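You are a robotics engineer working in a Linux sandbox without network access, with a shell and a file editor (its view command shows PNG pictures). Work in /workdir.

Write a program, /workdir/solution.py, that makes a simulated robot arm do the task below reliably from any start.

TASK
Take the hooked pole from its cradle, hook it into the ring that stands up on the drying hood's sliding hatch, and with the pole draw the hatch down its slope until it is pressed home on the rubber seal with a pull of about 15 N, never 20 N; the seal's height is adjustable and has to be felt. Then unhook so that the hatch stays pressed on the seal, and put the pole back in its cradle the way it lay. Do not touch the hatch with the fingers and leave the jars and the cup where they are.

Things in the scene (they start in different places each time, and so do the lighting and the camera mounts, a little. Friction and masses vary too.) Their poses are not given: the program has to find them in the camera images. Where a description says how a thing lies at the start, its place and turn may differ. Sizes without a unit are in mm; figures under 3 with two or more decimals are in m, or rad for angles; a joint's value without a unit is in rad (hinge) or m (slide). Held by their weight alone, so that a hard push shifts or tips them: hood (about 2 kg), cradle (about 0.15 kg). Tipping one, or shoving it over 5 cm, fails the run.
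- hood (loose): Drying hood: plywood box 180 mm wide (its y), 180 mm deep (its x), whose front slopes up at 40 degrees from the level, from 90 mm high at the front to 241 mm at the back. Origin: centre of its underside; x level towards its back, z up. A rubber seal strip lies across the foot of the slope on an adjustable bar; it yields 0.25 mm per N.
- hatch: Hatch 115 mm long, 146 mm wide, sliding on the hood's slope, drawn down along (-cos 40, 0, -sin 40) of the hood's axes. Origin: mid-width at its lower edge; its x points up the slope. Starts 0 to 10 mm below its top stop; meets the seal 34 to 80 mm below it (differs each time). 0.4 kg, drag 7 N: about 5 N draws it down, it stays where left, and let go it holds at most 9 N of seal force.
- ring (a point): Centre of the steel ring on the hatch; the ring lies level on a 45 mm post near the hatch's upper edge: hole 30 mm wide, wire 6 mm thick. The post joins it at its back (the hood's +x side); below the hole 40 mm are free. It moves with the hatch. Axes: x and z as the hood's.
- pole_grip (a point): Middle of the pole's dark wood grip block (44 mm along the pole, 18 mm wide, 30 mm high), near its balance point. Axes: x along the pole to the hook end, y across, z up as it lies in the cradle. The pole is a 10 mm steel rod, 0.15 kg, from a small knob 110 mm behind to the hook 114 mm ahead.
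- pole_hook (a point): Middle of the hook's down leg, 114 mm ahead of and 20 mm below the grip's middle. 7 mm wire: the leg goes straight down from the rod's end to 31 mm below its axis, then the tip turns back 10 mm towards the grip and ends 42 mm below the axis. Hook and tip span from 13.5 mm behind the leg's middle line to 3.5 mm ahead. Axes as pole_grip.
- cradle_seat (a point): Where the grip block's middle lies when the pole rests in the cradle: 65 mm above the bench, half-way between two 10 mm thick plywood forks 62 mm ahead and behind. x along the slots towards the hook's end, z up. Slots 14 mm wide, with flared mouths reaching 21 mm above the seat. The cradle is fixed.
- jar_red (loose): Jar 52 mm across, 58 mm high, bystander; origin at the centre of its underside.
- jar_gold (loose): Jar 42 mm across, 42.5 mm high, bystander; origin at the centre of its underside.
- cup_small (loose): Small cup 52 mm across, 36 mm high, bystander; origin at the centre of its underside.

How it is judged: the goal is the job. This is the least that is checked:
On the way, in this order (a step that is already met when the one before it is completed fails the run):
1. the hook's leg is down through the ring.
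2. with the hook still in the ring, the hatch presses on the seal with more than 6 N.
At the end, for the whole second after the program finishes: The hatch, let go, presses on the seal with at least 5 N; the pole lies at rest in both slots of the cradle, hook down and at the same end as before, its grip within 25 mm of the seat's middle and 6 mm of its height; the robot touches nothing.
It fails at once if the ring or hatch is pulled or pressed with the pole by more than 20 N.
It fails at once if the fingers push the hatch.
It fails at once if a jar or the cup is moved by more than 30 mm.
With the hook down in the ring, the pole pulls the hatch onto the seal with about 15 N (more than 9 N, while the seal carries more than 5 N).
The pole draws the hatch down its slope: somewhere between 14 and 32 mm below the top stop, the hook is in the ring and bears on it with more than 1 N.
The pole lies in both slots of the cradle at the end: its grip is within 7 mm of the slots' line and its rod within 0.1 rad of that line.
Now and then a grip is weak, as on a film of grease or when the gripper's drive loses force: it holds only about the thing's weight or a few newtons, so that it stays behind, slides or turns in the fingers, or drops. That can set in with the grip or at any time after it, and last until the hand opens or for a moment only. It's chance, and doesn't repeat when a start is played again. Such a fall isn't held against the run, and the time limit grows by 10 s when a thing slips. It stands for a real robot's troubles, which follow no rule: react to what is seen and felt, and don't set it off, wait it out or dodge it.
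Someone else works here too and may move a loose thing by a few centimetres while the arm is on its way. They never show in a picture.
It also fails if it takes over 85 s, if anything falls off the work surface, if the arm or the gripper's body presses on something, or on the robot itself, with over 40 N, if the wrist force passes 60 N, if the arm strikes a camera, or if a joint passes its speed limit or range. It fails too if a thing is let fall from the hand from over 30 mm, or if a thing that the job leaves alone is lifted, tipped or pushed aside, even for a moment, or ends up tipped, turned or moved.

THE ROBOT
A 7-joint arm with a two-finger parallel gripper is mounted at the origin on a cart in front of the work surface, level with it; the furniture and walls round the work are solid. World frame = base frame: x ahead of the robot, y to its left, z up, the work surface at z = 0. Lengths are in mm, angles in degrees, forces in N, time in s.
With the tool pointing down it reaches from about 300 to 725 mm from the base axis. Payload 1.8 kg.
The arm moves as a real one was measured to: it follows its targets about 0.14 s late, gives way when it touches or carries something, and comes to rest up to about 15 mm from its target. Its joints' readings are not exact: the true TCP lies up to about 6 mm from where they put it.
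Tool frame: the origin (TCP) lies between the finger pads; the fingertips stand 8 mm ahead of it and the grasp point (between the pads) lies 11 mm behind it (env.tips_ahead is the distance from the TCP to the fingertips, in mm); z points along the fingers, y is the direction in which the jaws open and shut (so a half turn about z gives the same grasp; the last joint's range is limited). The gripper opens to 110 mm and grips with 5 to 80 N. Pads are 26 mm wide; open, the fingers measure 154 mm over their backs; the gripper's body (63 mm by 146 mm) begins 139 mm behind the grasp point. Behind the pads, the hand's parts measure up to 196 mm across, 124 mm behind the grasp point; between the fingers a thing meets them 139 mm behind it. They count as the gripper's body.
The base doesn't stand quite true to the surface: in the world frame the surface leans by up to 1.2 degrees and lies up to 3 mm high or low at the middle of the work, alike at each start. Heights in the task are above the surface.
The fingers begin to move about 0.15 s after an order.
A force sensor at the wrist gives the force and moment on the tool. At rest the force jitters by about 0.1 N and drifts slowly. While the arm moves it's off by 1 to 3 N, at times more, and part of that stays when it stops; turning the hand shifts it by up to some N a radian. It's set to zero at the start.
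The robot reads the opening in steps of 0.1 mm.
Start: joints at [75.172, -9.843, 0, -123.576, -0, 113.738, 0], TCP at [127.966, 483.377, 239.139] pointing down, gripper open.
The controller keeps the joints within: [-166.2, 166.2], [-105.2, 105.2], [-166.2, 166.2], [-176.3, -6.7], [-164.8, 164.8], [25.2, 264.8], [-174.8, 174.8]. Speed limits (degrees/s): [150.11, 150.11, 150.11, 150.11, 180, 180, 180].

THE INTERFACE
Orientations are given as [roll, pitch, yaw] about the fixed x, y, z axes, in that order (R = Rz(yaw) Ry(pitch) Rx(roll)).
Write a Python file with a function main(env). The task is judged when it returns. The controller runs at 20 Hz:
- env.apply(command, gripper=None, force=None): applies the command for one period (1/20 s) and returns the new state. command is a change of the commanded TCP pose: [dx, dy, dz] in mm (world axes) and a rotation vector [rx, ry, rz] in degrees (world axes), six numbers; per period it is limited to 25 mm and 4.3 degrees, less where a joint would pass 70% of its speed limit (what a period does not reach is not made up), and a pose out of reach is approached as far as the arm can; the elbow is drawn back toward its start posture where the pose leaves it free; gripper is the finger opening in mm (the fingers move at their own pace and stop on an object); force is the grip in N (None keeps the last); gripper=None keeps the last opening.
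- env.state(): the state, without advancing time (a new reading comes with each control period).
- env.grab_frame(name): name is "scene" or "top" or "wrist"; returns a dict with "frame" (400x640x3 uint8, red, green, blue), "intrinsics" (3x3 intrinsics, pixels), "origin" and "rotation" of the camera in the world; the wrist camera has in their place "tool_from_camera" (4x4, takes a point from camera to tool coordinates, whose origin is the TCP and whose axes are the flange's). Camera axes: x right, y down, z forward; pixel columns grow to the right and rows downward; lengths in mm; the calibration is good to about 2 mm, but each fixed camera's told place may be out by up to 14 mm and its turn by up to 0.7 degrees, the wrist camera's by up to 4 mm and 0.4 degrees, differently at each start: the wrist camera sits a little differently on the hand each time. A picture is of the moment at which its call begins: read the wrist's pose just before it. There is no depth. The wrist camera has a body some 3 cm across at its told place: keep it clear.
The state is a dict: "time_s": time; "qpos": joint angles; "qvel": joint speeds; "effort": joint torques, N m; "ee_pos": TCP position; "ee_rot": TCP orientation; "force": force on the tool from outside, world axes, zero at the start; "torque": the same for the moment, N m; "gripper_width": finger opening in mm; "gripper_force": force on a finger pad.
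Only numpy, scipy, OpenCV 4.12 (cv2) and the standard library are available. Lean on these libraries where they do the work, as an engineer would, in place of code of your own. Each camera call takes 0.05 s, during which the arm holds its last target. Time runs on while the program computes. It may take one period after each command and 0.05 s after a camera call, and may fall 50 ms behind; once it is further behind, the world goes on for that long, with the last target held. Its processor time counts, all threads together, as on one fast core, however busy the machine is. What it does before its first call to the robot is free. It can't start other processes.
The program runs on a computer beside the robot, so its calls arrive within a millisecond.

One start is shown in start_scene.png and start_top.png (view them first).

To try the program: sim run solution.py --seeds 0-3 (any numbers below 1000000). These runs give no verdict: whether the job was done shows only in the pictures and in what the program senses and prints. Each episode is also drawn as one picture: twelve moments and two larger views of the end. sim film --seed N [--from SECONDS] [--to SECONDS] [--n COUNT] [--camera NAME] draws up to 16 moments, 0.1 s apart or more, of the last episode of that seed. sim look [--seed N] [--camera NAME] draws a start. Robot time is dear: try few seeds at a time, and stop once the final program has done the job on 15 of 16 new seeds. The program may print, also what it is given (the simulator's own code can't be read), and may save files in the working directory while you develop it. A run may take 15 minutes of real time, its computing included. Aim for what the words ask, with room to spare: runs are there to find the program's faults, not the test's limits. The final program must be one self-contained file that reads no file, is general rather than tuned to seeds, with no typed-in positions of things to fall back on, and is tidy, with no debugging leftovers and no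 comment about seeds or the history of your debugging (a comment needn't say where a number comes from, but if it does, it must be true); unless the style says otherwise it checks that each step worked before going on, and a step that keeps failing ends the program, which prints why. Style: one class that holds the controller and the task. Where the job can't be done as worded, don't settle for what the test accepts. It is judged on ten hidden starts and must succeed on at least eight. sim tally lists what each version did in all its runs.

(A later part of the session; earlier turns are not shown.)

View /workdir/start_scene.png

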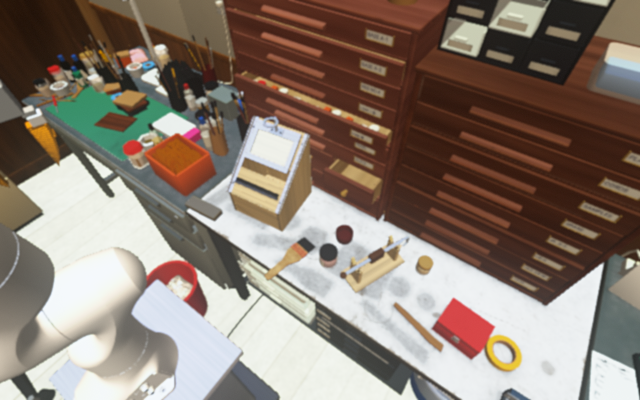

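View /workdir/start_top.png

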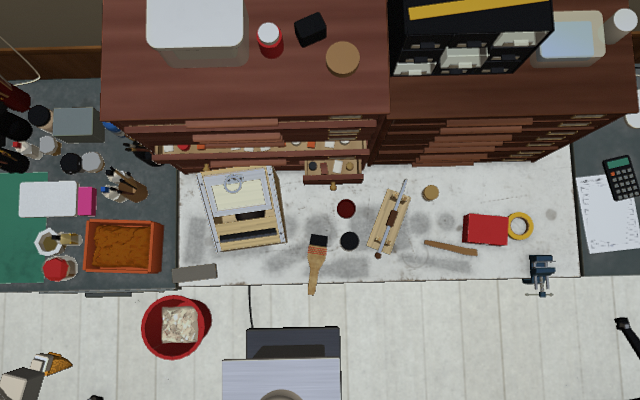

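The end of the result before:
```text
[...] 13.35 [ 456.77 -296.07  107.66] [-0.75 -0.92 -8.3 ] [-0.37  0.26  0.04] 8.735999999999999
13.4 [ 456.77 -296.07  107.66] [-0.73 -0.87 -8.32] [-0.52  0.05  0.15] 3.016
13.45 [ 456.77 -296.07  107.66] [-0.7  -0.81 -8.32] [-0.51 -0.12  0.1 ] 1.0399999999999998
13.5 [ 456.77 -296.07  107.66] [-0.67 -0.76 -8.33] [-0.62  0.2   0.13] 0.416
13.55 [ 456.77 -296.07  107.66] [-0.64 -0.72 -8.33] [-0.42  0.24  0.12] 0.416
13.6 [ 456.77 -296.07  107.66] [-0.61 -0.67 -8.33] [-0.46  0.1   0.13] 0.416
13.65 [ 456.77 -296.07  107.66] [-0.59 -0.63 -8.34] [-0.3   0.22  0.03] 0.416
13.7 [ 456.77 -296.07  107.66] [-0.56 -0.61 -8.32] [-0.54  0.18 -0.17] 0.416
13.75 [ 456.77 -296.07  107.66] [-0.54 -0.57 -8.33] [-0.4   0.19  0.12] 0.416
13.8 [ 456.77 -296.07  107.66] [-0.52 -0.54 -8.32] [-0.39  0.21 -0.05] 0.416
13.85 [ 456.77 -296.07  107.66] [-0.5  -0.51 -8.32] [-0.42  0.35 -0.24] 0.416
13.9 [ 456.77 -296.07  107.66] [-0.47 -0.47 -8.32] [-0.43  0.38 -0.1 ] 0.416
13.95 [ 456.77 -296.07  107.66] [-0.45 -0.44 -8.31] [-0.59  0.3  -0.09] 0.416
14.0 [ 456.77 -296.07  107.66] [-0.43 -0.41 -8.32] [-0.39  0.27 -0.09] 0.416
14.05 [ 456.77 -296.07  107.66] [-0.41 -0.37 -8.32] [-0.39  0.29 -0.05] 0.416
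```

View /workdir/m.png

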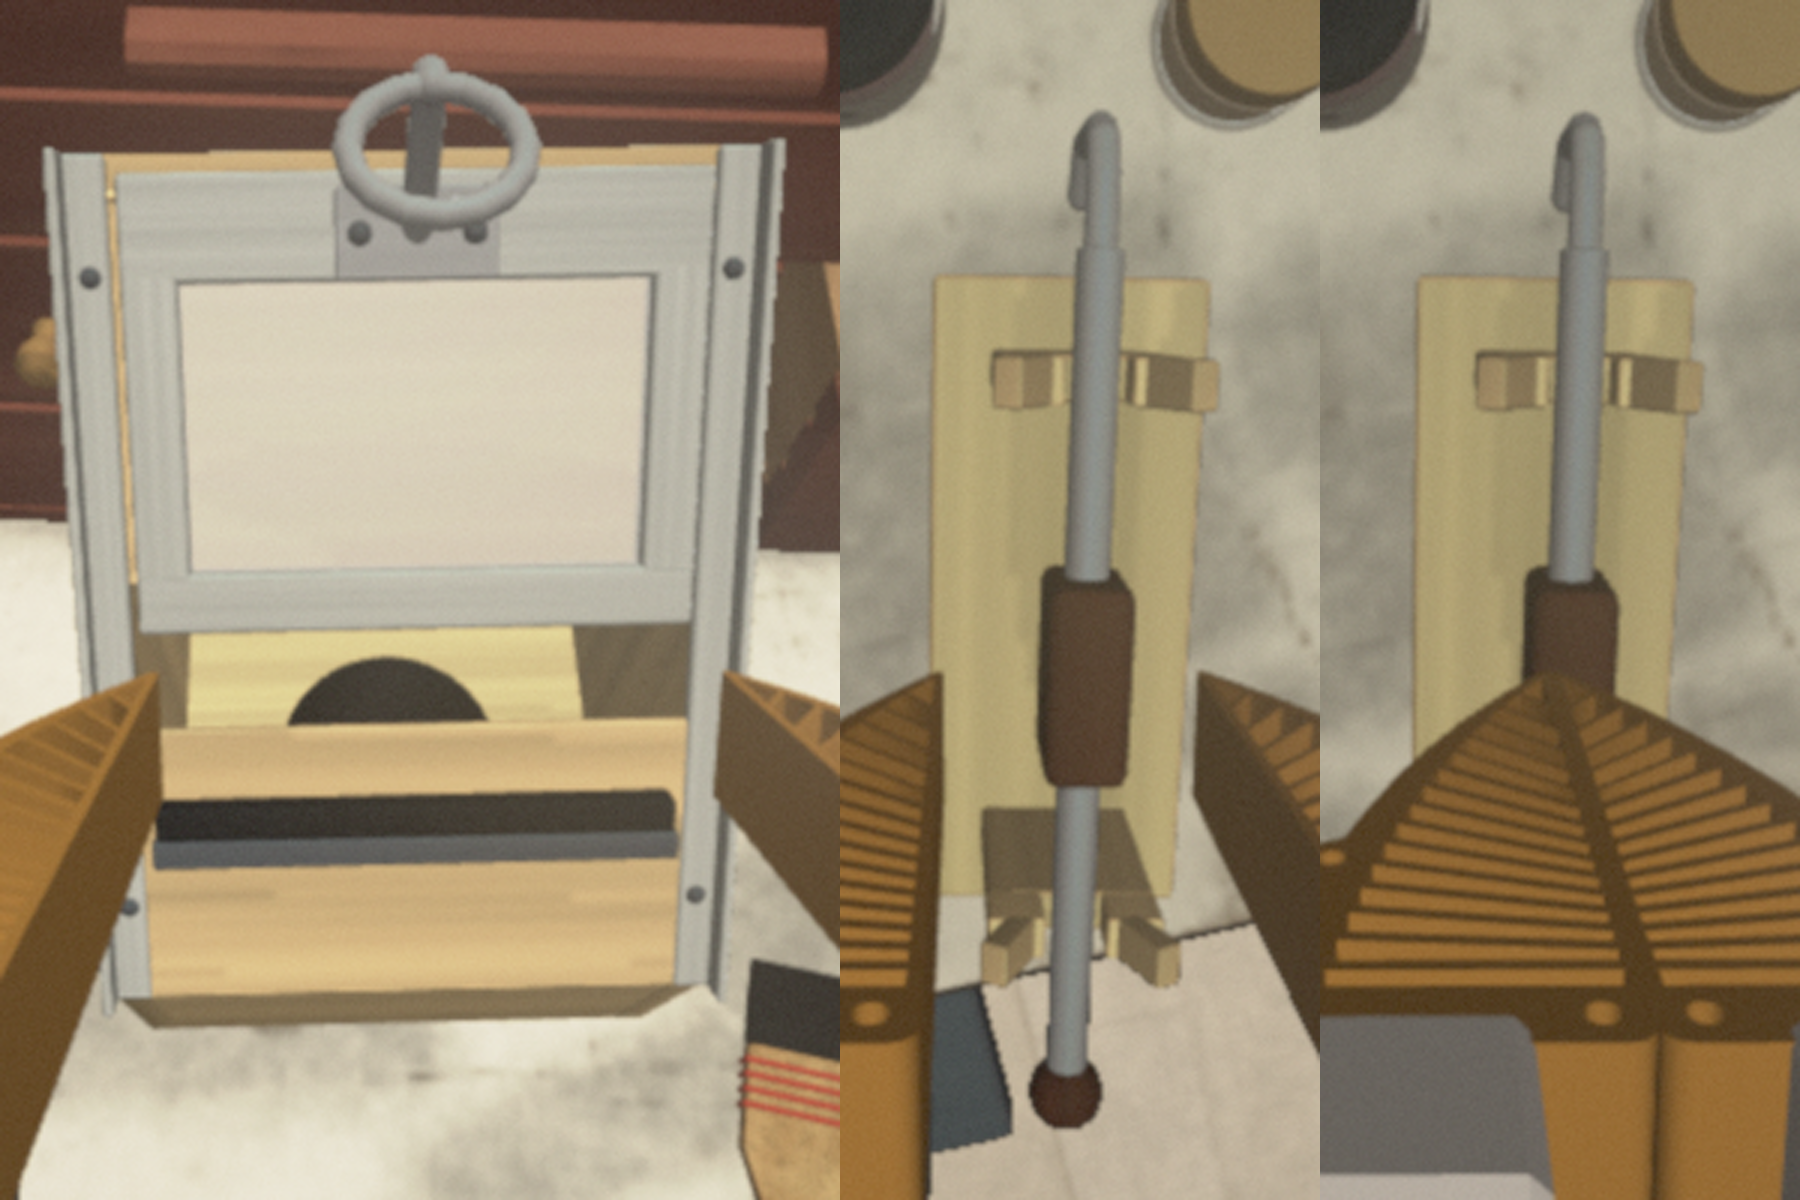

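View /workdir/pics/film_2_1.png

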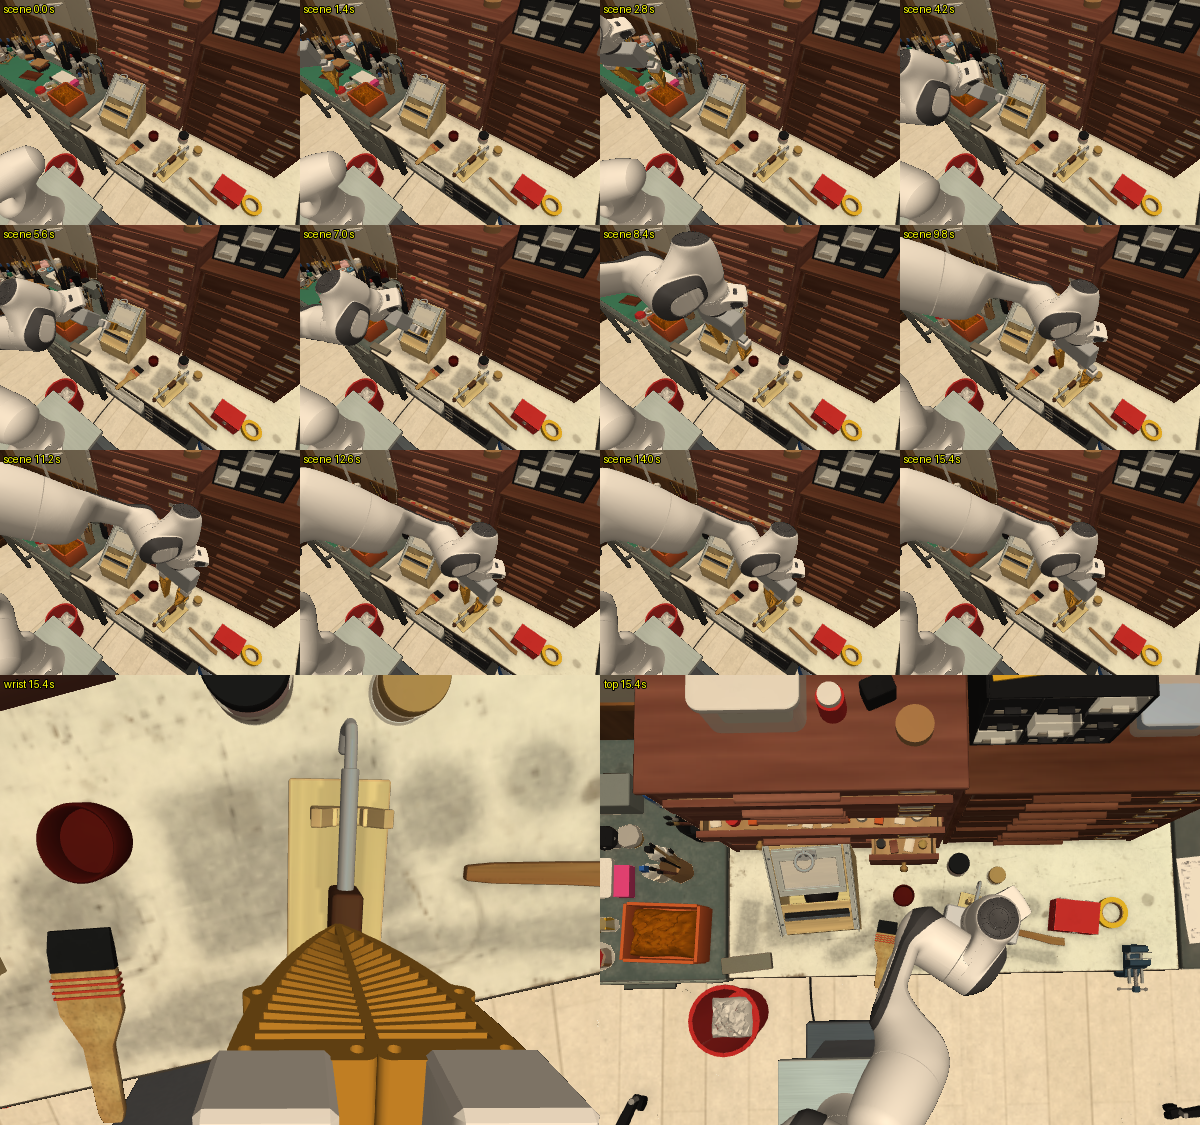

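```bash
cd /workdir; cat > geo.py <<'E'
import pickle,numpy as np
from scipy.spatial.transform import Rotation as R
np.set_printoptions(precision=1,suppress=True,linewidth=200)
l,fr=pickle.load(open('d/p1.pkl','rb'))
V={}
for t,s,f in fr:
    if 'tool_from_camera' in f:
        T=np.eye(4);T[:3,:3]=R.from_euler('xyz',s['ee_rot'],degrees=True).as_matrix();T[:3,3]=s['ee_pos']
        V[t]=(T@f['tool_from_camera'],f['intrinsics'],f['tool_from_camera'])
def ray(t,u,v,k=0):
    T=V[t][k];K=V[t][1];return T[:3,3],T[:3,:3]@np.linalg.solve(K,[u,v,1])
def pl(t,u,v,p,n,k=0):
    o,d=ray(t,u,v,k);return o+d*(np.dot(p-o,n)/np.dot(d,n))
z=lambda x,y,x0,off:((x-off+.5)/3-.5+x0,(y+.5)/3-.5)
# hatch: plane from lower edge width 146 ; ring from its 42 mm width
a=z(333,150,210,0);b=z(541,150,210,0)
o,d1=ray('ring2',*a);o,d2=ray('ring2',*b);ring=o+(d1+d2)/2*42/np.linalg.norm(d1-d2);print('ring',ring)
a=z(141,632,210,0);b=z(690,620,210,0)
o,d1=ray('ring2',*a);o,d2=ray('ring2',*b);low=o+(d1+d2)/2*146/np.linalg.norm(d1-d2);print('low',low)
M=R.from_euler('ZY',[3,-40],degrees=True).as_matrix()
for n,p in dict(ll=(141,632),lr=(690,620),ul=(117,174),ur=(718,166),wul=(177,281),wur=(657,273),wll=(189,574),wlr=(644,564),seal1=(158,801),seal2=(672,789),seal3=(157,842),rl=(45,150),rr=(783,141),rll=(103,1012),rrl=(720,995),s1=(90,278),s2=(733,268)).items():
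    print(n,M.T@(pl('ring2',*z(*p,210,0),low,M[:,2])-ring))
Z=np.array([0,0,1.])
for h in (60,65,70):
  k=pl('over2',*z(1066,1093,280,840),h*Z,Z);e=pl('over2',*z(1102,130,280,840),h*Z,Z);print(h,k,e,np.linalg.norm(k-e))
g=k+(e-k)*110/224
M=R.from_euler('Z',np.arctan2(*(e-k)[1::-1])).as_matrix()
for n,p,h in [('rodend',(1102,250),65),('kl',(1030,1093),65),('kr',(1102,1093),65),('bf',(1088,583),80),('bb',(1085,786),80),('p1',(936,277),10),('p2',(1210,281),10),('p3',(930,893),10),('p4',(1172,895),10),('f1',(995,357),86),('f2',(1219,362),86),('f3',(993,408),86),('f4',(1218,410),86),('f5',(983,982),86),('f6',(1178,986),86),('fb',(985,808),10),('fb2',(1120,808),10)]:
    print(n,M.T@(pl('over2',*z(*p,280,840),(h+5)*Z,Z)-g))
Y=np.array([0,1.,0])
for t,w,off,x0,pts in (('ring2',110.4,0,210,[(157,674,-1),(162,795,-1),(20,1200,-1),(724,672,1),(716,795,1),(840,935,1)]),('over2',50,840,280,[(942,674,-1),(1198,673,1),(1194,795,1),(1320,1050,1)])):
    for x,y,s in pts: print(t,pl(t,*z(x,y,x0,off),Y*s*w/2,Y,2))
E
python3 geo.py
```

```text
ring [583.9  54.6 286.3]
low [531.4  51.7 175.2]
ll [-113.1   73.   -51.3]
lr [-110.2  -72.9  -51.3]
ul [  2.3  74.1 -51.3]
ur [  3.5 -72.5 -51.3]
wul [-23.   60.3 -51.3]
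wur [-21.5 -59.1 -51.3]
wll [-97.4  59.7 -51.3]
wlr [-95.1 -59.9 -51.3]
seal1 [-161.2   70.3  -51.3]
seal2 [-158.   -71.   -51.3]
seal3 [-173.3   71.   -51.3]
rl [  7.9  91.4 -51.3]
rr [  9.2 -87.8 -51.3]
rll [-226.    88.6  -51.3]
rrl [-220.8  -88.5  -51.3]
s1 [-22.2  82.  -51.3]
s2 [-20.4 -77.8 -51.3]
60 [ 352.  -274.8   60. ] [ 566.9 -328.4   60. ] 221.50315584512717
65 [ 355.6 -275.1   65. ] [ 566.3 -327.7   65. ] 217.12292371840175
70 [ 359.2 -275.5   70. ] [ 565.6 -327.    70. ] 212.7426915916763
rodend [85.9 -0.9  0. ]
kl [-104.6    8.5    0. ]
kr [-104.4   -8.5    0. ]
bf [21.5  1.  15. ]
bb [-21.4   0.   15. ]
p1 [ 82.7  33.4 -55. ]
p2 [ 82.7 -33.7 -55. ]
p3 [-81.5  33.8 -55. ]
p4 [-81.2 -33.1 -55. ]
f1 [65.3 20.5 21. ]
f2 [ 65. -21.  21.]
f3 [56.  20.7 21. ]
f4 [ 56.2 -21.4  21. ]
f5 [-63.1  20.5  21. ]
f6 [-63.5 -20.5  21. ]
fb [-56.1  19.1 -55. ]
fb2 [-55.7 -17.6 -55. ]
ring2 [ 14.4 -55.2  -6.8]
ring2 [ -9.6 -55.2  -6.2]
ring2 [ -12.5  -55.2 -108.4]
ring2 [ 9.1 55.2 12. ]
ring2 [-16.7  55.2  11. ]
ring2 [-14.8  55.2 -49.3]
over2 [ 37.  -25.  -82.7]
over2 [ 7.5 25.  16.9]
over2 [-18.4  25.   15.1]
over2 [-17.8  25.  -74.5]
```

```bash
cd /workdir; cat > vis.py <<'E'
from collections import namedtuple

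import cv2
import numpy as np
from scipy.optimize import least_squares
from scipy.spatial.transform import Rotation

cv2.setNumThreads(1)

# ---------------------------------------------------------------- poses (4x4, mm, degrees)


def pose(position=(0, 0, 0), yaw=0.0, tilt=0.0, roll=0.0):
    """A pose whose x axis has the given heading and rises by `tilt`."""
    return compose(position, Rotation.from_euler("ZYX", [yaw, -tilt, roll], degrees=True))


def compose(position, rotation):
    matrix = np.eye(4)
    matrix[:3, :3], matrix[:3, 3] = rotation.as_matrix(), position
    return matrix


def place(frame, points):
    return np.asarray(points, float) @ frame[:3, :3].T + frame[:3, 3]


def shifted(frame, offset):
    return pose(offset) @ frame


def heading(frame):
    return np.degrees(np.arctan2(frame[1, 0], frame[0, 0]))


def gap(goal, frame):
    """Translation and rotation vector, in world axes, from `frame` to `goal`."""
    turn = Rotation.from_matrix(goal[:3, :3] @ frame[:3, :3].T)
    return np.r_[goal[:3, 3] - frame[:3, 3], turn.as_rotvec(degrees=True)]


def advanced(frame, change):
    """The inverse of gap(): `frame` moved and turned by `change`."""
    turn = Rotation.from_rotvec(change[3:], degrees=True)
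    return compose(frame[:3, 3] + change[:3], turn * Rotation.from_matrix(frame[:3, :3]))


inv, norm = np.linalg.inv, np.linalg.norm

# ---------------------------------------------------------------- shapes

# Solids are convex point clouds, seen by their joint silhouette; marks are flat polygons or lines.
Model = namedtuple("Model", "solids marks")
SLOPE = 40.0


def box(xs, ys, zs):
    return np.array([(x, y, z) for x in xs for y in ys for z in zs], float)


def rounded(points, radius):
    """The hull of `points`, grown by `radius`."""
    ball = [(np.cos(b) * np.cos(a), np.cos(b) * np.sin(a), np.sin(b))
            for b in np.radians(range(-90, 91, 30)) for a in np.radians(range(0, 360, 30))]
    return (np.array(points, float)[:, None] + radius * np.unique(np.round(ball, 6), axis=0)).reshape(-1, 3)


def circle(radius, count):
    angles = np.linspace(0, 2 * np.pi, count, endpoint=False)
    return radius * np.c_[np.cos(angles), np.sin(angles)]


def on_slope(xs, ys, depth):
    """A rectangle or line parallel to the hood's slope, in the ring's axes."""
    return place(pose(tilt=SLOPE), box(xs, ys, [-depth]))


BLOCK = rounded(box((-19, 19), (-6, 6), (-12, 12)), 3)
KNOB = rounded([(-110, 0, 0)], 9)
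POLE = Model([BLOCK, KNOB, np.array([(x, *p) for x in (-110, 89) for p in circle(5, 16)]),
              rounded([(85, 0, 0), (110, 0, 0)], 3.5), rounded([(110, 0, 0), (114, 0, -4)], 3.5),
              rounded([(114, 0, -4), (114, 0, -31)], 3.5), rounded([(114, 0, -31), (104, 0, -42)], 3.5)], [])
RING = np.c_[circle(18, 12), np.zeros(12)]
HATCH = Model([rounded([RING[i - 1], RING[i]], 3) for i in range(12)],
              [on_slope((-96.3, -22.3), (-60, 60), 51.3), on_slope([-111.7], (-70, 70), 51.3),
               on_slope((-130, -20), [90], 51.3), on_slope((-130, -20), [-90], 51.3)])
CRADLE = Model([], [box((-85, 85), (-35, 35), [-55])])


def fingers(opening):
    """Solids that cover the two fingers, in the tool frame."""
    section = np.vstack([box((-16, 16), (-1, 5), [10]), box((-18, 18), (-1, 30), [-50]),
                         box((-18, 22), (-1, 45), [-120])])
    return [(section + (0, opening / 2, 0)) * (1, side, 1) for side in (1, -1)]


# ---------------------------------------------------------------- vision

# `blind` lists convex solids in the world behind which nothing is looked for.
View = namedtuple("View", "image intrinsics camera blind")


def project(view, points):
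    local = place(inv(view.camera), points) @ view.intrinsics.T
    return local[..., :2] / np.maximum(local[..., 2:], 1.0)


def backproject(view, pixel, height):
    """Where the ray through `pixel` meets the level plane at `height`."""
    ray = view.camera[:3, :3] @ np.linalg.solve(view.intrinsics, [*pixel, 1.0])
    return view.camera[:3, 3] + ray * (height - view.camera[2, 3]) / ray[2]


def sample(image, pixels):
    """Bilinear values of `image` at a two-dimensional array of pixels."""
    return cv2.remap(image, pixels.astype(np.float32), None, cv2.INTER_LINEAR, borderMode=cv2.BORDER_REPLICATE)


def silhouette(view, points):
    """Indices of the points on the convex outline, their pixels, and the sides' outward normals."""
    pixels = project(view, points)
    order = cv2.convexHull(pixels.astype(np.float32), returnPoints=False).ravel()
    sides = np.roll(pixels[order], -1, 0) - pixels[order]
    return order, pixels[order], sides[:, ::-1] * (1, -1) / (norm(sides, axis=1, keepdims=True) + 1e-9)


def beyond(pixels, corners, normals):
    """How far each pixel lies outside a convex outline."""
    return (pixels @ normals.T - (corners * normals).sum(1)).max(1)


def outline(view, model, frame, spacing=3.0):
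    """Model points on the edges that the view shows, and the edges' normals in the picture."""
    parts = model.solids + model.marks
    hulls = [silhouette(view, place(frame, part)) for part in parts]
    points, normals, owner = [], [], []
    for index, (part, (order, corners, outward)) in enumerate(zip(parts, hulls)):
        run = np.r_[0, np.cumsum(norm(np.roll(corners, -1, 0) - corners, axis=1))]
        length = run[1] if len(order) == 2 else run[-1]
        at = np.arange(spacing / 2, min(length, 3000), spacing)
        side = np.searchsorted(run, at) - 1
        share = ((at - run[side]) / np.diff(run)[side])[:, None]
        points.append(part[order][side] * (1 - share) + np.roll(part[order], -1, 0)[side] * share)
        normals.append(outward[side])
        owner.append(np.full(len(at), index))
    points, normals, owner = map(np.concatenate, (points, normals, owner))
    pixels = project(view, place(frame, points))
    seen = ((pixels > 3) & (pixels < np.array(view.image.shape[1::-1]) - 4)).all(1)
    for index, (_, corners, outward) in enumerate(hulls[:len(model.solids)]):
        seen &= (owner == index) | (beyond(pixels, corners, outward) > -0.2)
    for solid in view.blind:
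        seen &= beyond(pixels, *silhouette(view, solid)[1:]) > 2
    return points[seen], normals[seen]


def edges(view, pixels, normals, reach):
    """Offset along each normal of the best colour edge within `reach` pixels, and its strength."""
    steps = np.arange(-reach - 1, reach + 1.01, 0.5)
    profile = sample(view.image, pixels[:, None] + steps[:, None] * normals[:, None])
    slope = norm(profile[:, 2:] - profile[:, :-2], axis=2)
    left, mid, right = slope[:, :-2], slope[:, 1:-1], slope[:, 2:]
    merit = np.sqrt(mid) * np.exp(-(steps[2:-2] / reach) ** 2) * ((mid >= left) & (mid > right))
    best = np.arange(len(pixels)), merit.argmax(1)
    left, mid, right = left[best], mid[best], right[best]
    offset = steps[2:-2][best[1]] + np.clip(0.25 * (left - right) / (left - 2 * mid + right - 1e-6), -0.25, 0.25)
    return offset, mid * (merit[best] > 0)


def agreement(view, model, frame):
    """The share of the model's outline that lies on an edge in the picture."""
    points, normals = outline(view, model, frame)
    if len(points) < 20:
        return 0.0
    offset, strength = edges(view, project(view, place(frame, points)), normals, 3)
    return float(np.mean((abs(offset) < 1.0) & (strength > 5)))


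def refine(view, model, frame, freedom, reaches=(6, 3, 2)):
    """Fit the outline to the picture; `freedom` is the spread of the guess along and about its own axes."""
    freedom = np.asarray(freedom, float)

    def moved(x):
        change = x * freedom
        return frame @ compose(change[:3], Rotation.from_rotvec(change[3:], degrees=True))

    x = np.zeros(6)
    for reach in reaches:
        points, normals = outline(view, model, moved(x))
        if len(points) < 20:
            break
        pixels = project(view, place(moved(x), points))
        offset, strength = edges(view, pixels, normals, reach)
        found, weight = pixels + offset[:, None] * normals, np.minimum(strength / 12, 1)

        def residual(x):
            miss = ((project(view, place(moved(x), points)) - found) * normals).sum(1)
            scale = reach / 4
            return np.r_[weight * np.sign(miss) * scale * np.sqrt(np.log1p((miss / scale) ** 2)), x]

        x = least_squares(residual, x, method="lm", max_nfev=30, ftol=1e-3).x
    return moved(x)


def search(view, model, guesses, offsets, keep=3):
    """The best poses among `guesses`, each tried at every world offset, by the edges under the outline."""
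    dx, dy = (cv2.Sobel(view.image, cv2.CV_32F, *order, scale=1 / 8) for order in ((1, 0), (0, 1)))
    xx, xy, yy = (dx * dx).sum(2), (dx * dy).sum(2), (dy * dy).sum(2)
    power = np.sqrt(xx + yy) + 1e-6
    direction = np.dstack([xx - yy, 2 * xy]) * (np.minimum(power / 10, 1) / power ** 2)[..., None]
    direction = cv2.GaussianBlur(direction, (0, 0), 1.0)
    ranked = []
    for guess in guesses:
        points, normals = outline(view, model, guess, spacing=6.0)
        if len(points) < 10:
            continue
        wanted = np.c_[normals[:, 0] ** 2 - normals[:, 1] ** 2, 2 * normals.prod(1)]
        pixels = project(view, place(guess, points) + offsets[:, None])
        score = (sample(direction, pixels) * wanted).sum(2).mean(1)
        ranked.append((score.max(), shifted(guess, offsets[score.argmax()])))
    return [frame for _, frame in sorted(ranked, key=lambda item: -item[0])[:keep]]


def best_fit(view, model, guesses, freedom):
    """The refined guess that agrees best with the picture, and its agreement."""
    fits = [refine(view, model, guess, freedom) for guess in guesses]
    return max(((fit, agreement(view, model, fit)) for fit in fits), key=lambda item: item[1], default=(None, 0.0))


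def grid(span, step):
    """Level offsets up to `span` each way."""
    ticks = np.arange(-span, span + 0.01, step)
    return box(ticks, ticks, [0])


def within_reach(point):
    return point[0] > 250 and 280 < norm(point[:2]) < 750


def pole_guesses(view, height, keep=3):
    """Level poses where a dark brown block and knob are joined by a grey rod."""
    red, green, blue = cv2.split(view.image + 1)
    brown = (np.clip((red / green - 1.15) / 0.15, 0, 1) * np.clip((green / red - 0.35) / 0.1, 0, 1)
             * np.clip((150 - red) / 30, 0, 1))
    grey = np.clip((1.3 - red / blue) / 0.2, 0, 1) * np.clip((green - 50) / 30, 0, 1)
    yaws = np.arange(0, 360, 1.5)
    turns = Rotation.from_euler("z", yaws[:, None], degrees=True).as_matrix().transpose(0, 2, 1)
    ranked = []
    for centre in cv2.connectedComponentsWithStats(cv2.erode(np.uint8(brown > 0.5), np.ones((3, 3))))[3][1:]:
        middle = backproject(view, centre, height)
        if not within_reach(middle):
            continue

        def shows(colour, xs, ys):
            return sample(colour, project(view, box(xs, ys, [0]) @ turns + middle)).mean(1)

        score = (shows(brown, (-14, 0, 14), (-3, 3)) * (0.2 + shows(brown, (-113, -109, -105), [0]))
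                 * shows(grey, (-90, -75, -45, -35, 35, 45, 60, 75, 90), [0])
                 * (1 - shows(brown, (-15, 0, 15), (-28, 28))))
        ranked.append((score.max(), pose(middle, yaws[score.argmax()])))
    return [frame for score, frame in sorted(ranked, key=lambda item: -item[0])[:keep] if score > 0.1]


def hatch_guesses(view):
    """Ring poses that go with each black bar of the seal's size."""
    value = view.image.max(2)
    dark = cv2.morphologyEx(value, cv2.MORPH_CLOSE, np.ones((15, 15))) - value > np.maximum(0.9 * value, 50)
    guesses = []
    for contour in cv2.findContours(np.uint8(dark), cv2.RETR_EXTERNAL, cv2.CHAIN_APPROX_SIMPLE)[0]:
        if cv2.contourArea(contour) < 60:
            continue
        corners = np.array([backproject(view, c, SEAL_HEIGHT) for c in cv2.boxPoints(cv2.minAreaRect(contour))])
        short, long = sorted((corners[1] - corners[0], corners[2] - corners[1]), key=norm)
        if 110 < norm(long) < 180 and norm(short) < 35 and within_reach(corners.mean(0)):
            across = long * np.sign(long[1])
            seal = pose(corners.mean(0), np.degrees(np.arctan2(-across[0], across[1])))
            guesses.append(seal @ pose((RING_BEHIND_SEAL, 0, RING_HEIGHT - SEAL_HEIGHT)))
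    return guesses


SEAL_HEIGHT, RING_HEIGHT, RING_BEHIND_SEAL = 135.0, 282.0, 97.0
E
cat > util.py <<'E'
import pickle,time
from vis import *
import vis
np.set_printoptions(precision=2,suppress=True,linewidth=200)
def E(p,r): return compose(p,Rotation.from_euler('xyz',r,degrees=True))
def mk(st,f,corr=np.eye(4)):
    im=cv2.GaussianBlur(f['frame'].astype(np.float32),(0,0),0.6)
    if 'origin' in f: return View(im,f['intrinsics'],E(f['origin'],f['rotation']),[])
    T=E(st['ee_pos'],st['ee_rot'])
    return View(im,f['intrinsics'],T@corr@f['tool_from_camera'],[place(T,s) for s in fingers(st['gripper_width'])])
def draw(v,items,z=3,crop=None):
    im=cv2.resize(np.clip(v.image,0,255).astype(np.uint8)[...,::-1],None,fx=z,fy=z,interpolation=cv2.INTER_CUBIC)
    for m,T in items:
        p,n=outline(v,m,T)
        if len(p)==0: continue
        px=project(v,place(T,p));o,s=edges(v,px,n,3)
        for q,ok in zip(px,(abs(o)<1)&(s>5)): cv2.circle(im,tuple(int(round(a)) for a in (q+.5)*z-.5),1,(0,255,0) if ok else (0,0,255),-1)
    if crop: im=im[crop[1]*z:crop[3]*z,crop[0]*z:crop[2]*z]
    return im
def show(T): return np.r_[T[:3,3],Rotation.from_matrix(T[:3,:3]).as_euler('ZYX',degrees=True)]
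E
cat > t1.py <<'E'
from util import *
l,fr=pickle.load(open('d/p1.pkl','rb'))
f=dict(fr[0][2]);out=[]
for i in range(1,7):
    f['frame']=cv2.imread(f'pics/look_{i}.png')[...,::-1]
    v=mk(None,f);t=time.time()
    g=pole_guesses(v,65);P,a=best_fit(v,POLE,g,(10,10,1,1,.3,4));t1=time.time()
    h=hatch_guesses(v);c=search(v,HATCH,h,grid(33,3));H,b=best_fit(v,HATCH,c,(10,10,3,.5,.5,4))
    print(len(g),show(P),a,len(h),show(H),b,t1-t,time.time()-t1)
    out.append(draw(v,[(POLE,P),(HATCH,H)],3,(150,140,450,290)))
cv2.imwrite('m.png',np.vstack([np.hstack(out[i:i+2]) for i in (0,2,4)]))
V={t:mk(s,f) for t,s,f in fr if 'origin' not in f};out=[]
for t in ('ring','ring2'):
    v=V[t];t0=time.time();c=search(v,HATCH,[pose((570,40,282),y) for y in (-4,0,4,8)],grid(48,3),2);H,b=best_fit(v,HATCH,c,(10,10,10,1,1,4));print(show(H),b,time.time()-t0)
    out.append(draw(v,[(HATCH,H)],3,(220,0,490,400)))
for t in ('over50','over2'):
    v=V[t];t0=time.time();g=pole_guesses(v,65);P,a=best_fit(v,POLE,g,(10,10,10,3,1,4));print(len(g),show(P),a,time.time()-t0)
    C,b=best_fit(v,CRADLE,[P],(10,10,10,1,1,4));print(show(C),b)
    out.append(draw(v,[(POLE,P),(CRADLE,C)],3,(290,0,420,400)))
cv2.imwrite('m2.png',np.hstack(out))
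E
python3 t1.py
```

View /workdir/m.png

View /workdir/m2.png

```text
3 [ 447.44 -287.44   64.97  -14.72    0.      0.1 ] 0.9154929577464789 2 [574.53  63.7  281.03   3.36  -0.29   0.28] 0.8439716312056738 0.07497787475585938 0.10028839111328125
3 [ 441.53 -318.17   64.97  -19.73    0.01   -0.03] 0.855072463768116 3 [554.68  76.04 279.78   1.73  -0.06  -0.28] 0.6879432624113475 0.0714111328125 0.13956522941589355
3 [ 456.1  -237.85   64.99   -7.11    0.      0.01] 0.9014084507042254 3 [555.94 153.82 280.95   4.29  -0.27  -0.15] 0.8098591549295775 0.06983804702758789 0.13266491889953613
3 [ 408.53 -311.91   64.97   -4.78    0.      0.09] 0.9295774647887324 4 [526.25 138.48 281.87  14.56   0.57   0.18] 0.8661971830985915 0.0560450553894043 0.1399989128112793
3 [ 458.34 -340.04   64.97  -20.87    0.02   -0.2 ] 0.8571428571428571 4 [556.43 139.93 280.92   4.97   0.38   0.24] 0.7163120567375887 0.09590458869934082 0.18323111534118652
3 [ 610.59 -144.22   65.02 -126.87    0.     -0.16] 0.42857142857142855 4 [576.5  154.87 280.96   7.56  -0.02   0.18] 0.7588652482269503 0.0868983268737793 0.15912914276123047
[583.59  54.62 286.68   4.49   0.54   0.36] 0.7188264058679706 0.27714967727661133
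[587.34  54.72 282.56   3.45   0.83  -0.34] 0.7129840546697038 0.2767806053161621
3 [ 456.62 -301.01   62.18  -14.22   -0.48    0.63] 0.8732394366197183 0.1311647891998291
[ 457.95 -302.33   60.08  -14.3    -0.17    0.88] 0.8620689655172413
3 [ 455.75 -300.9    59.71  -14.21   -0.64    1.03] 0.8031496062992126 0.16907501220703125
[ 457.56 -302.14   58.08  -14.1    -0.76    0.95] 0.8176100628930818
```

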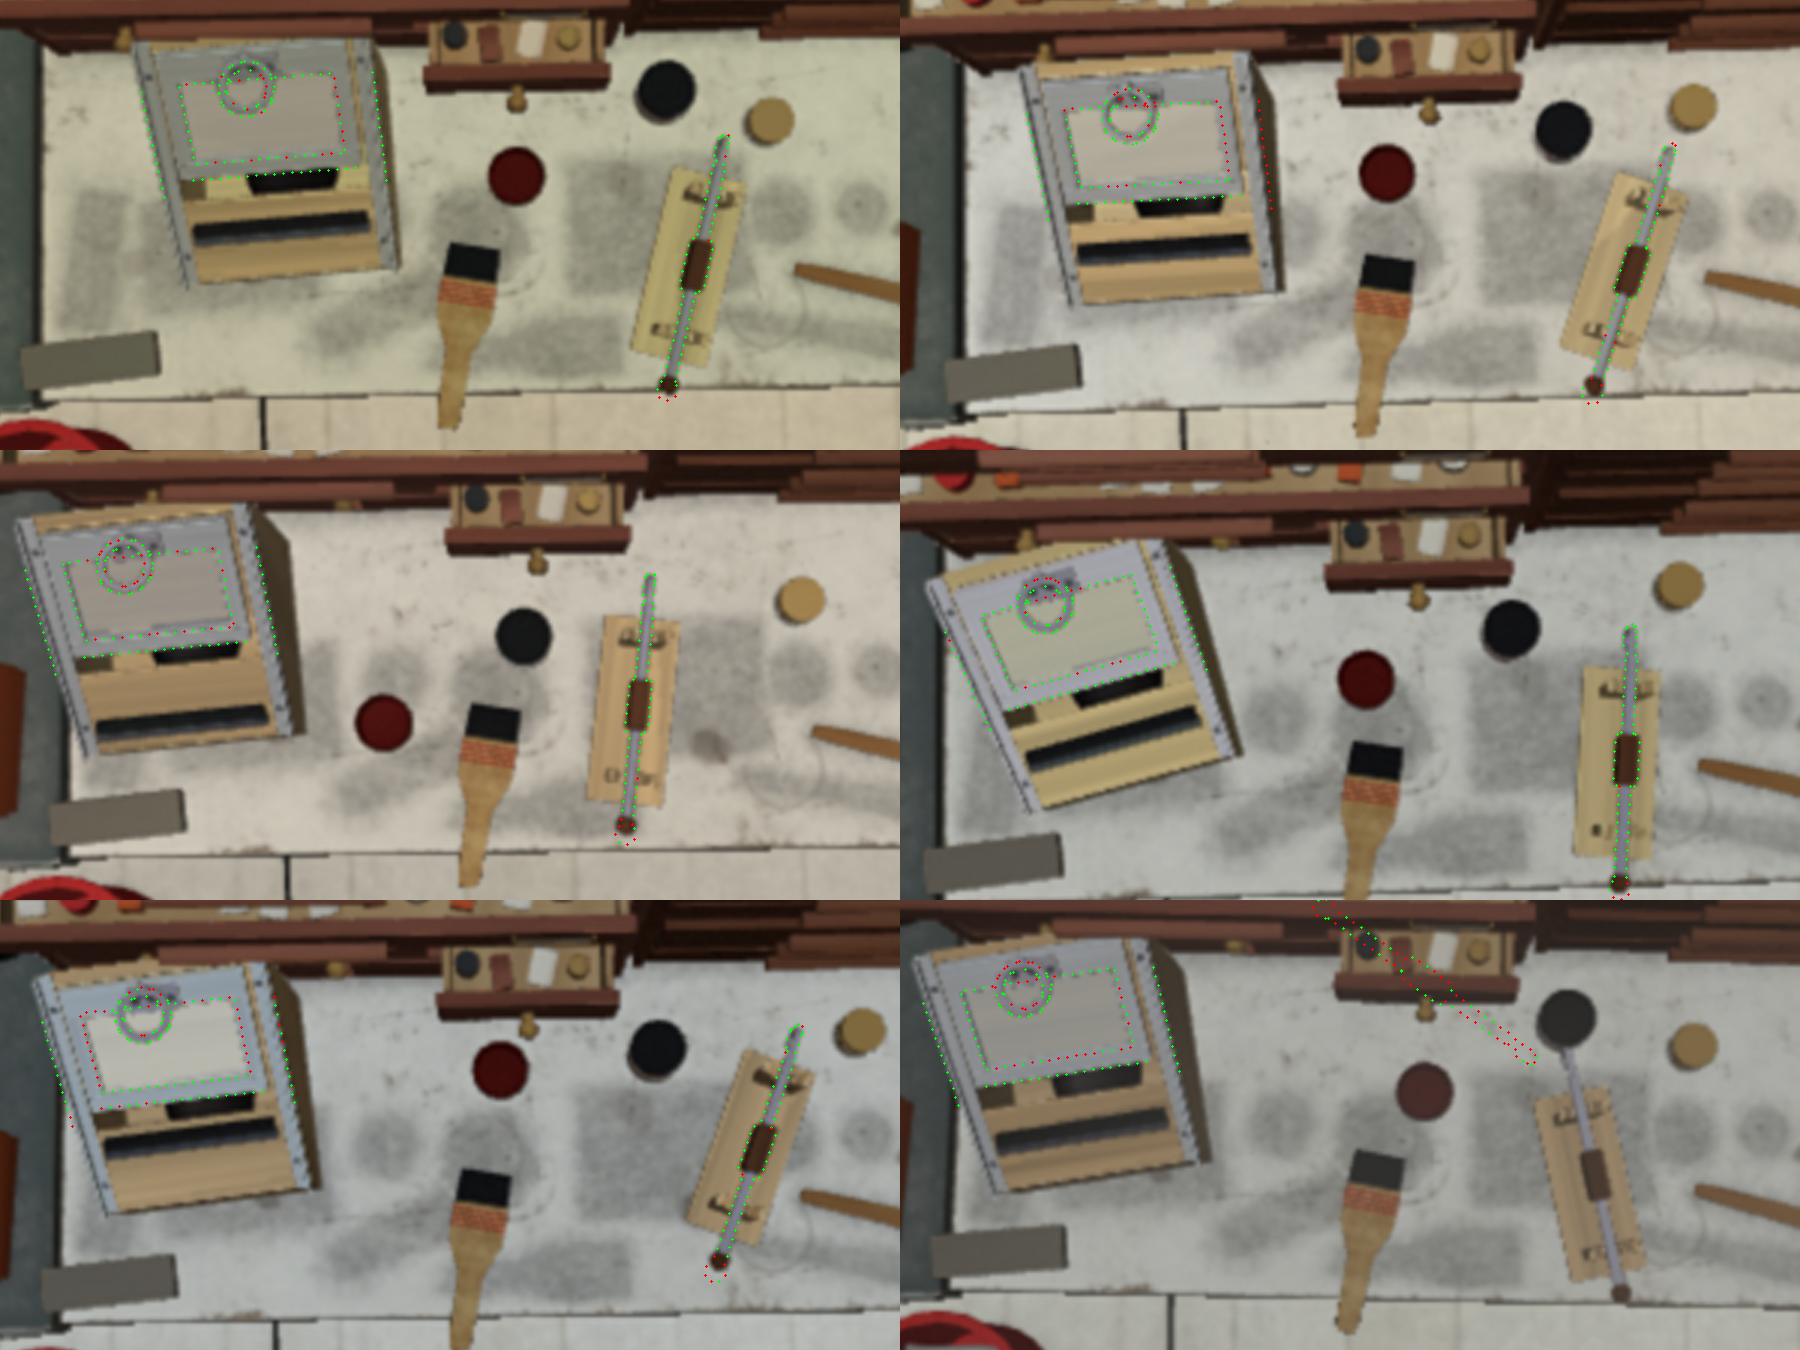

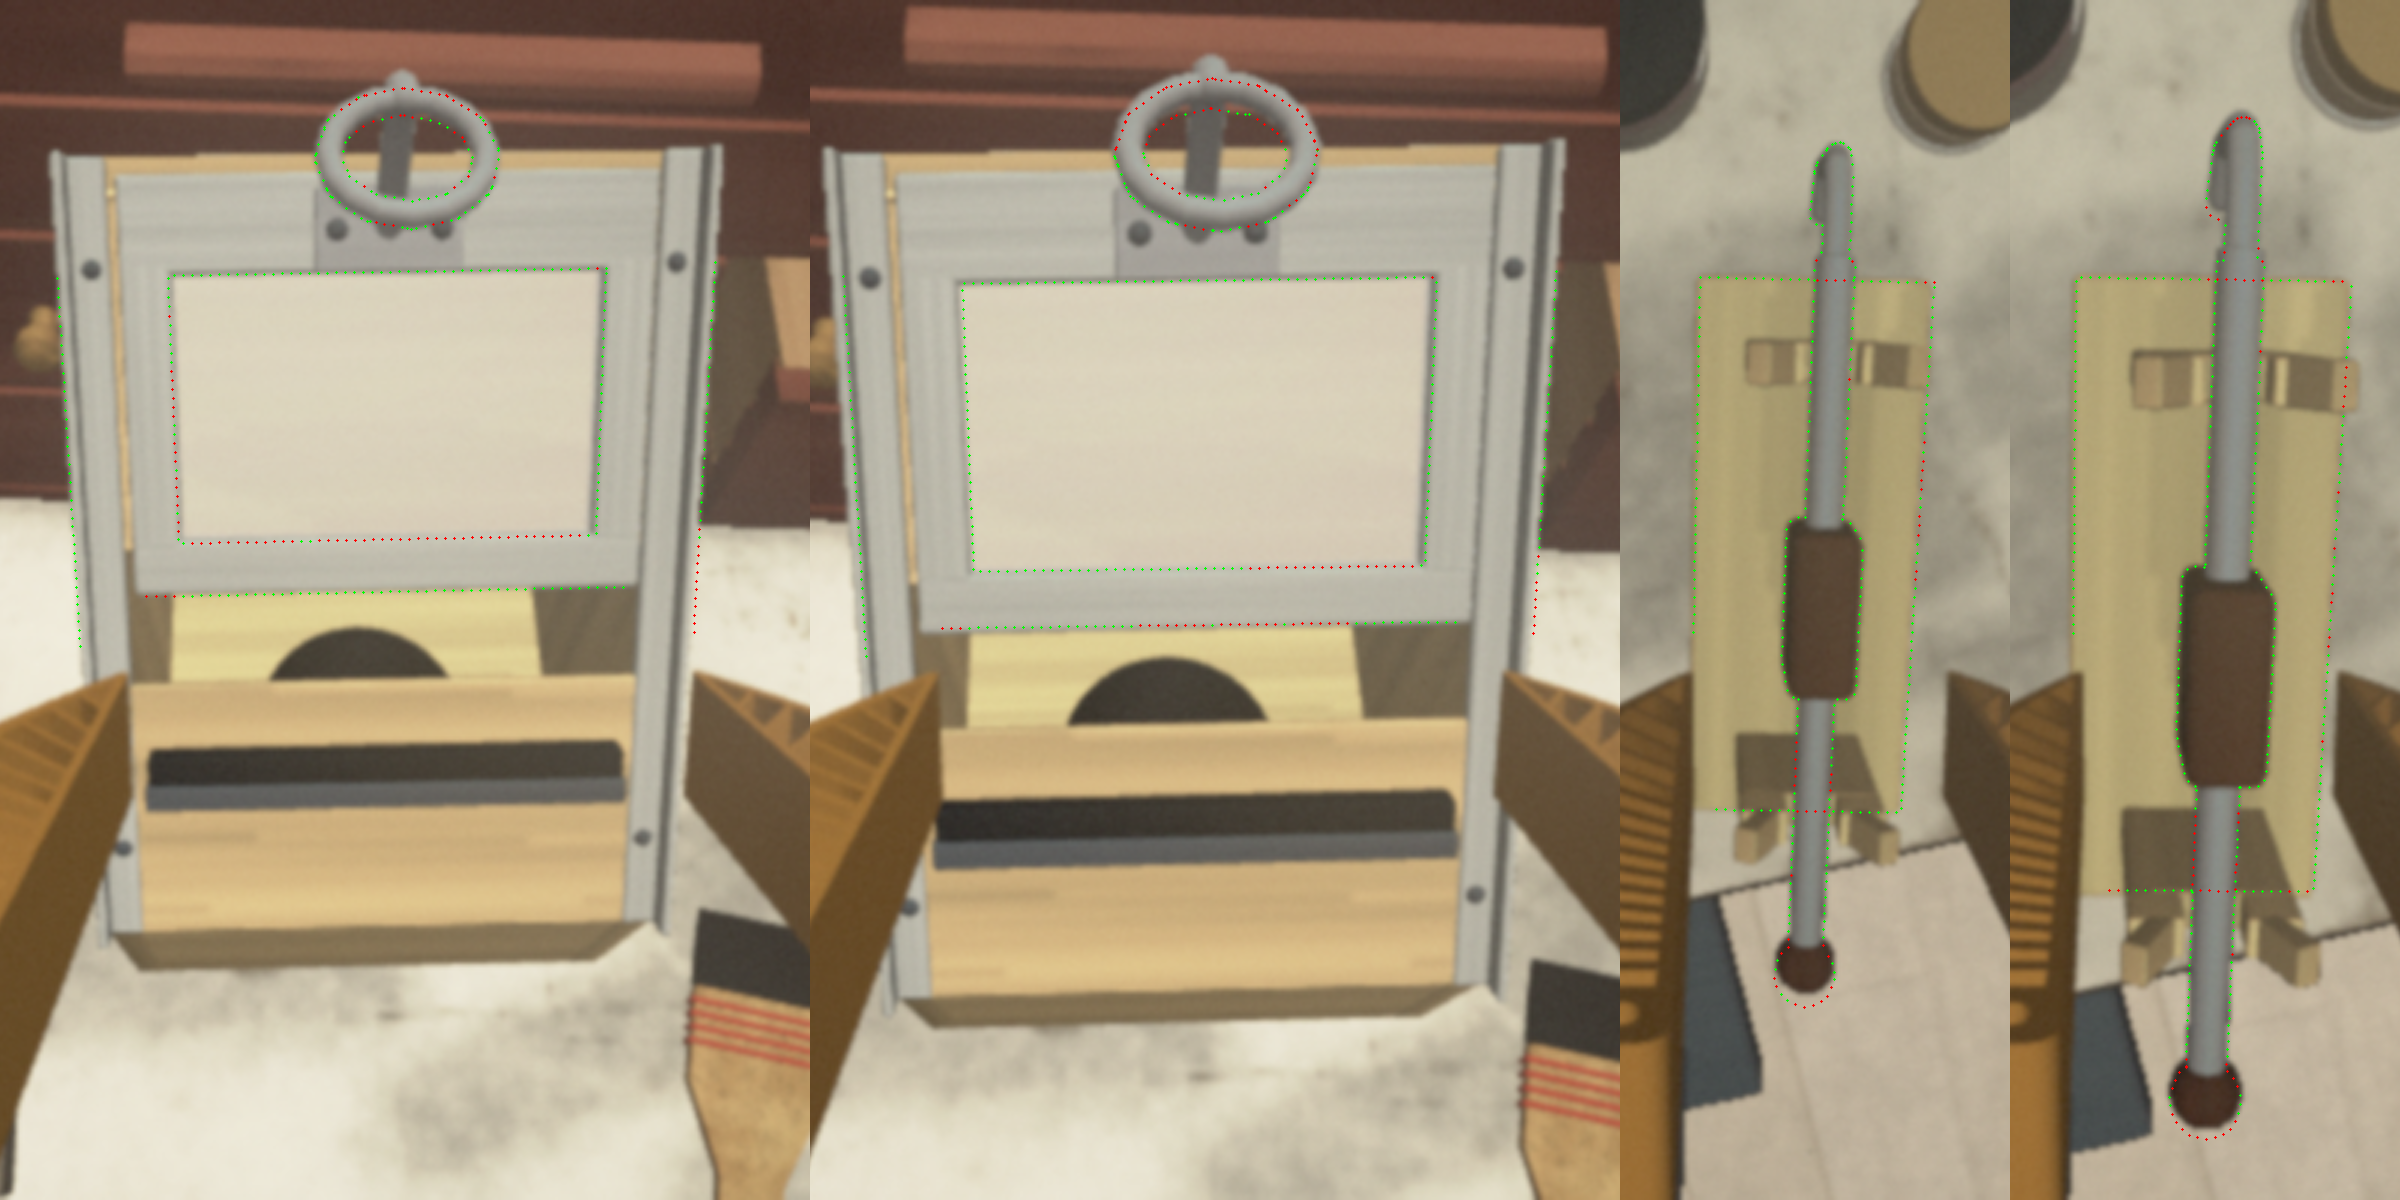

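```bash
cd /workdir; python3 - <<'E'
import cv2,numpy as np
im=cv2.imread('pics/look_6.png')[...,::-1]
print(im[231,376:388]);print(im[268:274,390]);print(im[250,384:389])
E
python3 - <<'E'
import re
s=open('/workdir/vis.py').read()
a=s.index('def pole_guesses');b=s.index('def hatch_guesses')
s=s[:a]+'''def pole_guesses(view, height, keep=3):
    """Level poses where a dark brown block and knob are joined by a grey rod."""
    red, green, blue = cv2.split(view.image + 1)
    size = int(36 * view.intrinsics[0, 0] / abs(view.camera[2, 3] - height)) | 1
    around = cv2.morphologyEx(green, cv2.MORPH_CLOSE, np.ones((size, size)))
    brown = np.clip((0.85 - green / around) / 0.2, 0, 1) * np.clip((red / green - 1.05) / 0.1, 0, 1)
    grey = np.clip((1.3 - red / blue) / 0.2, 0, 1) * np.clip((green - 50) / 30, 0, 1)
    yaws = np.arange(0, 360, 1.5)
    turns = Rotation.from_euler("z", yaws[:, None], degrees=True).as_matrix().transpose(0, 2, 1)
    cores = cv2.erode(np.uint8(brown > 0.6), np.ones((size // 4, size // 4)))
    ranked = []
    for centre in cv2.connectedComponentsWithStats(cores)[3][1:]:
        middle = backproject(view, centre, height)
        if not within_reach(middle):
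            continue

        def shows(colour, xs, ys):
            return sample(colour, project(view, box(xs, ys, [0]) @ turns + middle)).mean(1)

        score = (shows(brown, (-14, 0, 14), (-3, 3)) * (0.2 + shows(brown, (-111, -107, -103), [0]))
                 * shows(grey, (-90, -75, -45, -35, 35, 45, 60, 75, 90), [0])
                 * (1 - shows(brown, (-15, 0, 15), (-28, 28))))
        ranked.append((score.max(), pose(middle, yaws[score.argmax()])))
    return [frame for score, frame in sorted(ranked, key=lambda item: -item[0])[:keep] if score > 0.1]


'''+s[b:]
s=s.replace("KNOB = rounded([(-110, 0, 0)], 9)","KNOB = rounded([(-107, 0, 0)], 8.5)").replace("for x in (-110, 89)","for x in (-107, 89)")
open('/workdir/vis.py','w').write(s)
E
python3 t1.py
cat vis.py > p2.py; sed -n '/^import numpy/,/^def main/p' p1.py | grep -v '^def main' >> p2.py; cat >> p2.py <<'E'
def E(p,r): return compose(p,Rotation.from_euler('xyz',r,degrees=True))
def mk(st,f):
    im=cv2.GaussianBlur(f['frame'].astype(np.float32),(0,0),0.6)
    if 'origin' in f: return View(im,f['intrinsics'],E(f['origin'],f['rotation']),[])
    T=E(st['ee_pos'],st['ee_rot'])
    return View(im,f['intrinsics'],T@f['tool_from_camera'],[place(T,s) for s in fingers(st['gripper_width'])])
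def main(env):
    a=A(env);a.snap('s','top');v=mk(*a.fr[-1][1:]);a.snap('s');a.snap('s','scene')
    P,_=best_fit(v,POLE,pole_guesses(v,65),(10,10,1,1,.3,4))
    H,_=best_fit(v,HATCH,search(v,HATCH,hatch_guesses(v),grid(33,3)),(10,10,3,.5,.5,4))
    ring=H[:3,3];y=heading(H)
    a.move([330,250,330],ori(30,20),fix=0)
    for dy,t,o in ((0,40,[114,0,90]),(12,30,[90,50,60]),(-12,45,[100,-50,60]),(0,20,[90,0,70]),(0,40,[114,0,45])):
        r=ori(y+dy,t);a.move(ring-r.apply(o),r,fix=0);a.snap('ring')
    a.move([400,-150,280],ori(-5,10),fix=0)
    g=P[:3,3];y=heading(P)
    for dy,t,o in ((0,0,[0,0,110]),(0,20,[0,60,90]),(-20,10,[20,-70,80]),(0,0,[0,0,45])):
        r=ori(y+dy,t);a.move(g-r.apply(o),r,fix=0);a.snap('pole')
    a.wait(12,gripper=50);a.snap('f')
    a.wait(12,gripper=18);a.snap('f')
    pickle.dump((P,H,a.fr),open('d/p2_%d.pkl'%g[0],'wb'))
E
sim run p2.py --seeds 3-6 | grep -v '^   '
```

```text
[[140 122  97]
 [112  97  79]
 [ 47  43  39]
 [ 74  58  49]
 [ 74  60  50]
 [ 73  58  49]
 [ 74  59  49]
 [ 74  59  50]
 [ 71  56  47]
 [ 91  75  61]
 [147 128 102]
 [149 129 102]]
[[91 81 77]
 [74 59 49]
 [75 61 52]
 [76 61 53]
 [76 61 51]
 [69 55 48]]
[[115 115 121]
 [132 132 144]
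 [132 132 143]
 [136 132 135]
 [141 122  95]]
3 [ 447.39 -287.38   64.97  -14.73    0.      0.1 ] 0.9166666666666666 2 [574.53  63.7  281.03   3.36  -0.29   0.28] 0.8439716312056738 0.10876083374023438 0.10492205619812012
3 [ 441.47 -318.27   64.97  -19.73    0.01   -0.02] 0.9 3 [554.68  76.04 279.78   1.73  -0.06  -0.28] 0.6879432624113475 0.13034534454345703 0.1641831398010254
3 [ 456.91 -237.8    64.97   -7.34    0.     -0.  ] 0.9027777777777778 3 [555.94 153.82 280.95   4.29  -0.27  -0.15] 0.8098591549295775 0.1367487907409668 0.1654374599456787
3 [ 408.68 -312.05   64.97   -4.82    0.      0.13] 1.0 4 [526.25 138.48 281.87  14.56   0.57   0.18] 0.8661971830985915 0.14162683486938477 0.15733885765075684
3 [ 460.82 -341.22   64.96  -20.72    0.02   -0.25] 0.8840579710144928 4 [556.43 139.93 280.92   4.97   0.38   0.24] 0.7163120567375887 0.12507200241088867 0.18199372291564941
3 [ 437.92 -286.73   64.97   10.96    0.01    0.11] 0.8857142857142857 4 [576.5  154.87 280.96   7.56  -0.02   0.18] 0.7588652482269503 0.1223745346069336 0.16802048683166504
[583.59  54.62 286.68   4.49   0.54   0.36] 0.7188264058679706 0.22150635719299316
[587.34  54.72 282.56   3.45   0.83  -0.34] 0.7129840546697038 0.2290792465209961
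3 [ 456.6  -301.03   61.9   -14.17   -0.85    0.62] 0.9375 0.10321736335754395
[ 457.71 -302.28   60.14  -14.27   -0.36    0.9 ] 0.8344827586206897
3 [ 456.71 -300.84   62.23  -14.16   -0.63    0.59] 0.9047619047619048 0.09985613822937012
[ 457.67 -301.67   58.03  -14.1    -0.79    0.45] 0.8301886792452831
seed 3: ran (17.84 s, 0.09 s of it while the program computed)
  peaks (forces smoothed over 0.04 s; joint_speed as a share of its limit): {'wrist_N': 2.74, 'joint_speed': 0.51}; upsets: ['hood was moved 25 mm at 3.4 s']
  printed:
seed 4: ran (18.03 s, 0.13 s of it while the program computed)
  peaks (forces smoothed over 0.04 s; joint_speed as a share of its limit): {'wrist_N': 3.04, 'joint_speed': 0.57}
  printed:
seed 5: ran (18.36 s, 0.11 s of it while the program computed)
  peaks (forces smoothed over 0.04 s; joint_speed as a share of its limit): {'wrist_N': 3.05, 'joint_speed': 0.57}
  printed:
seed 6: ran (18.15 s, 0.15 s of it while the program computed)
  peaks (forces smoothed over 0.04 s; joint_speed as a share of its limit): {'wrist_N': 2.74, 'joint_speed': 0.53}
  printed:
seed 3 drawn, picture: /workdir/pics/film_6_3.png
seed 4 drawn, picture: /workdir/pics/film_6_4.png
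seed 5 drawn, picture: /workdir/pics/film_6_5.png
seed 6 drawn, picture: /workdir/pics/film_6_6.png
4 run
```

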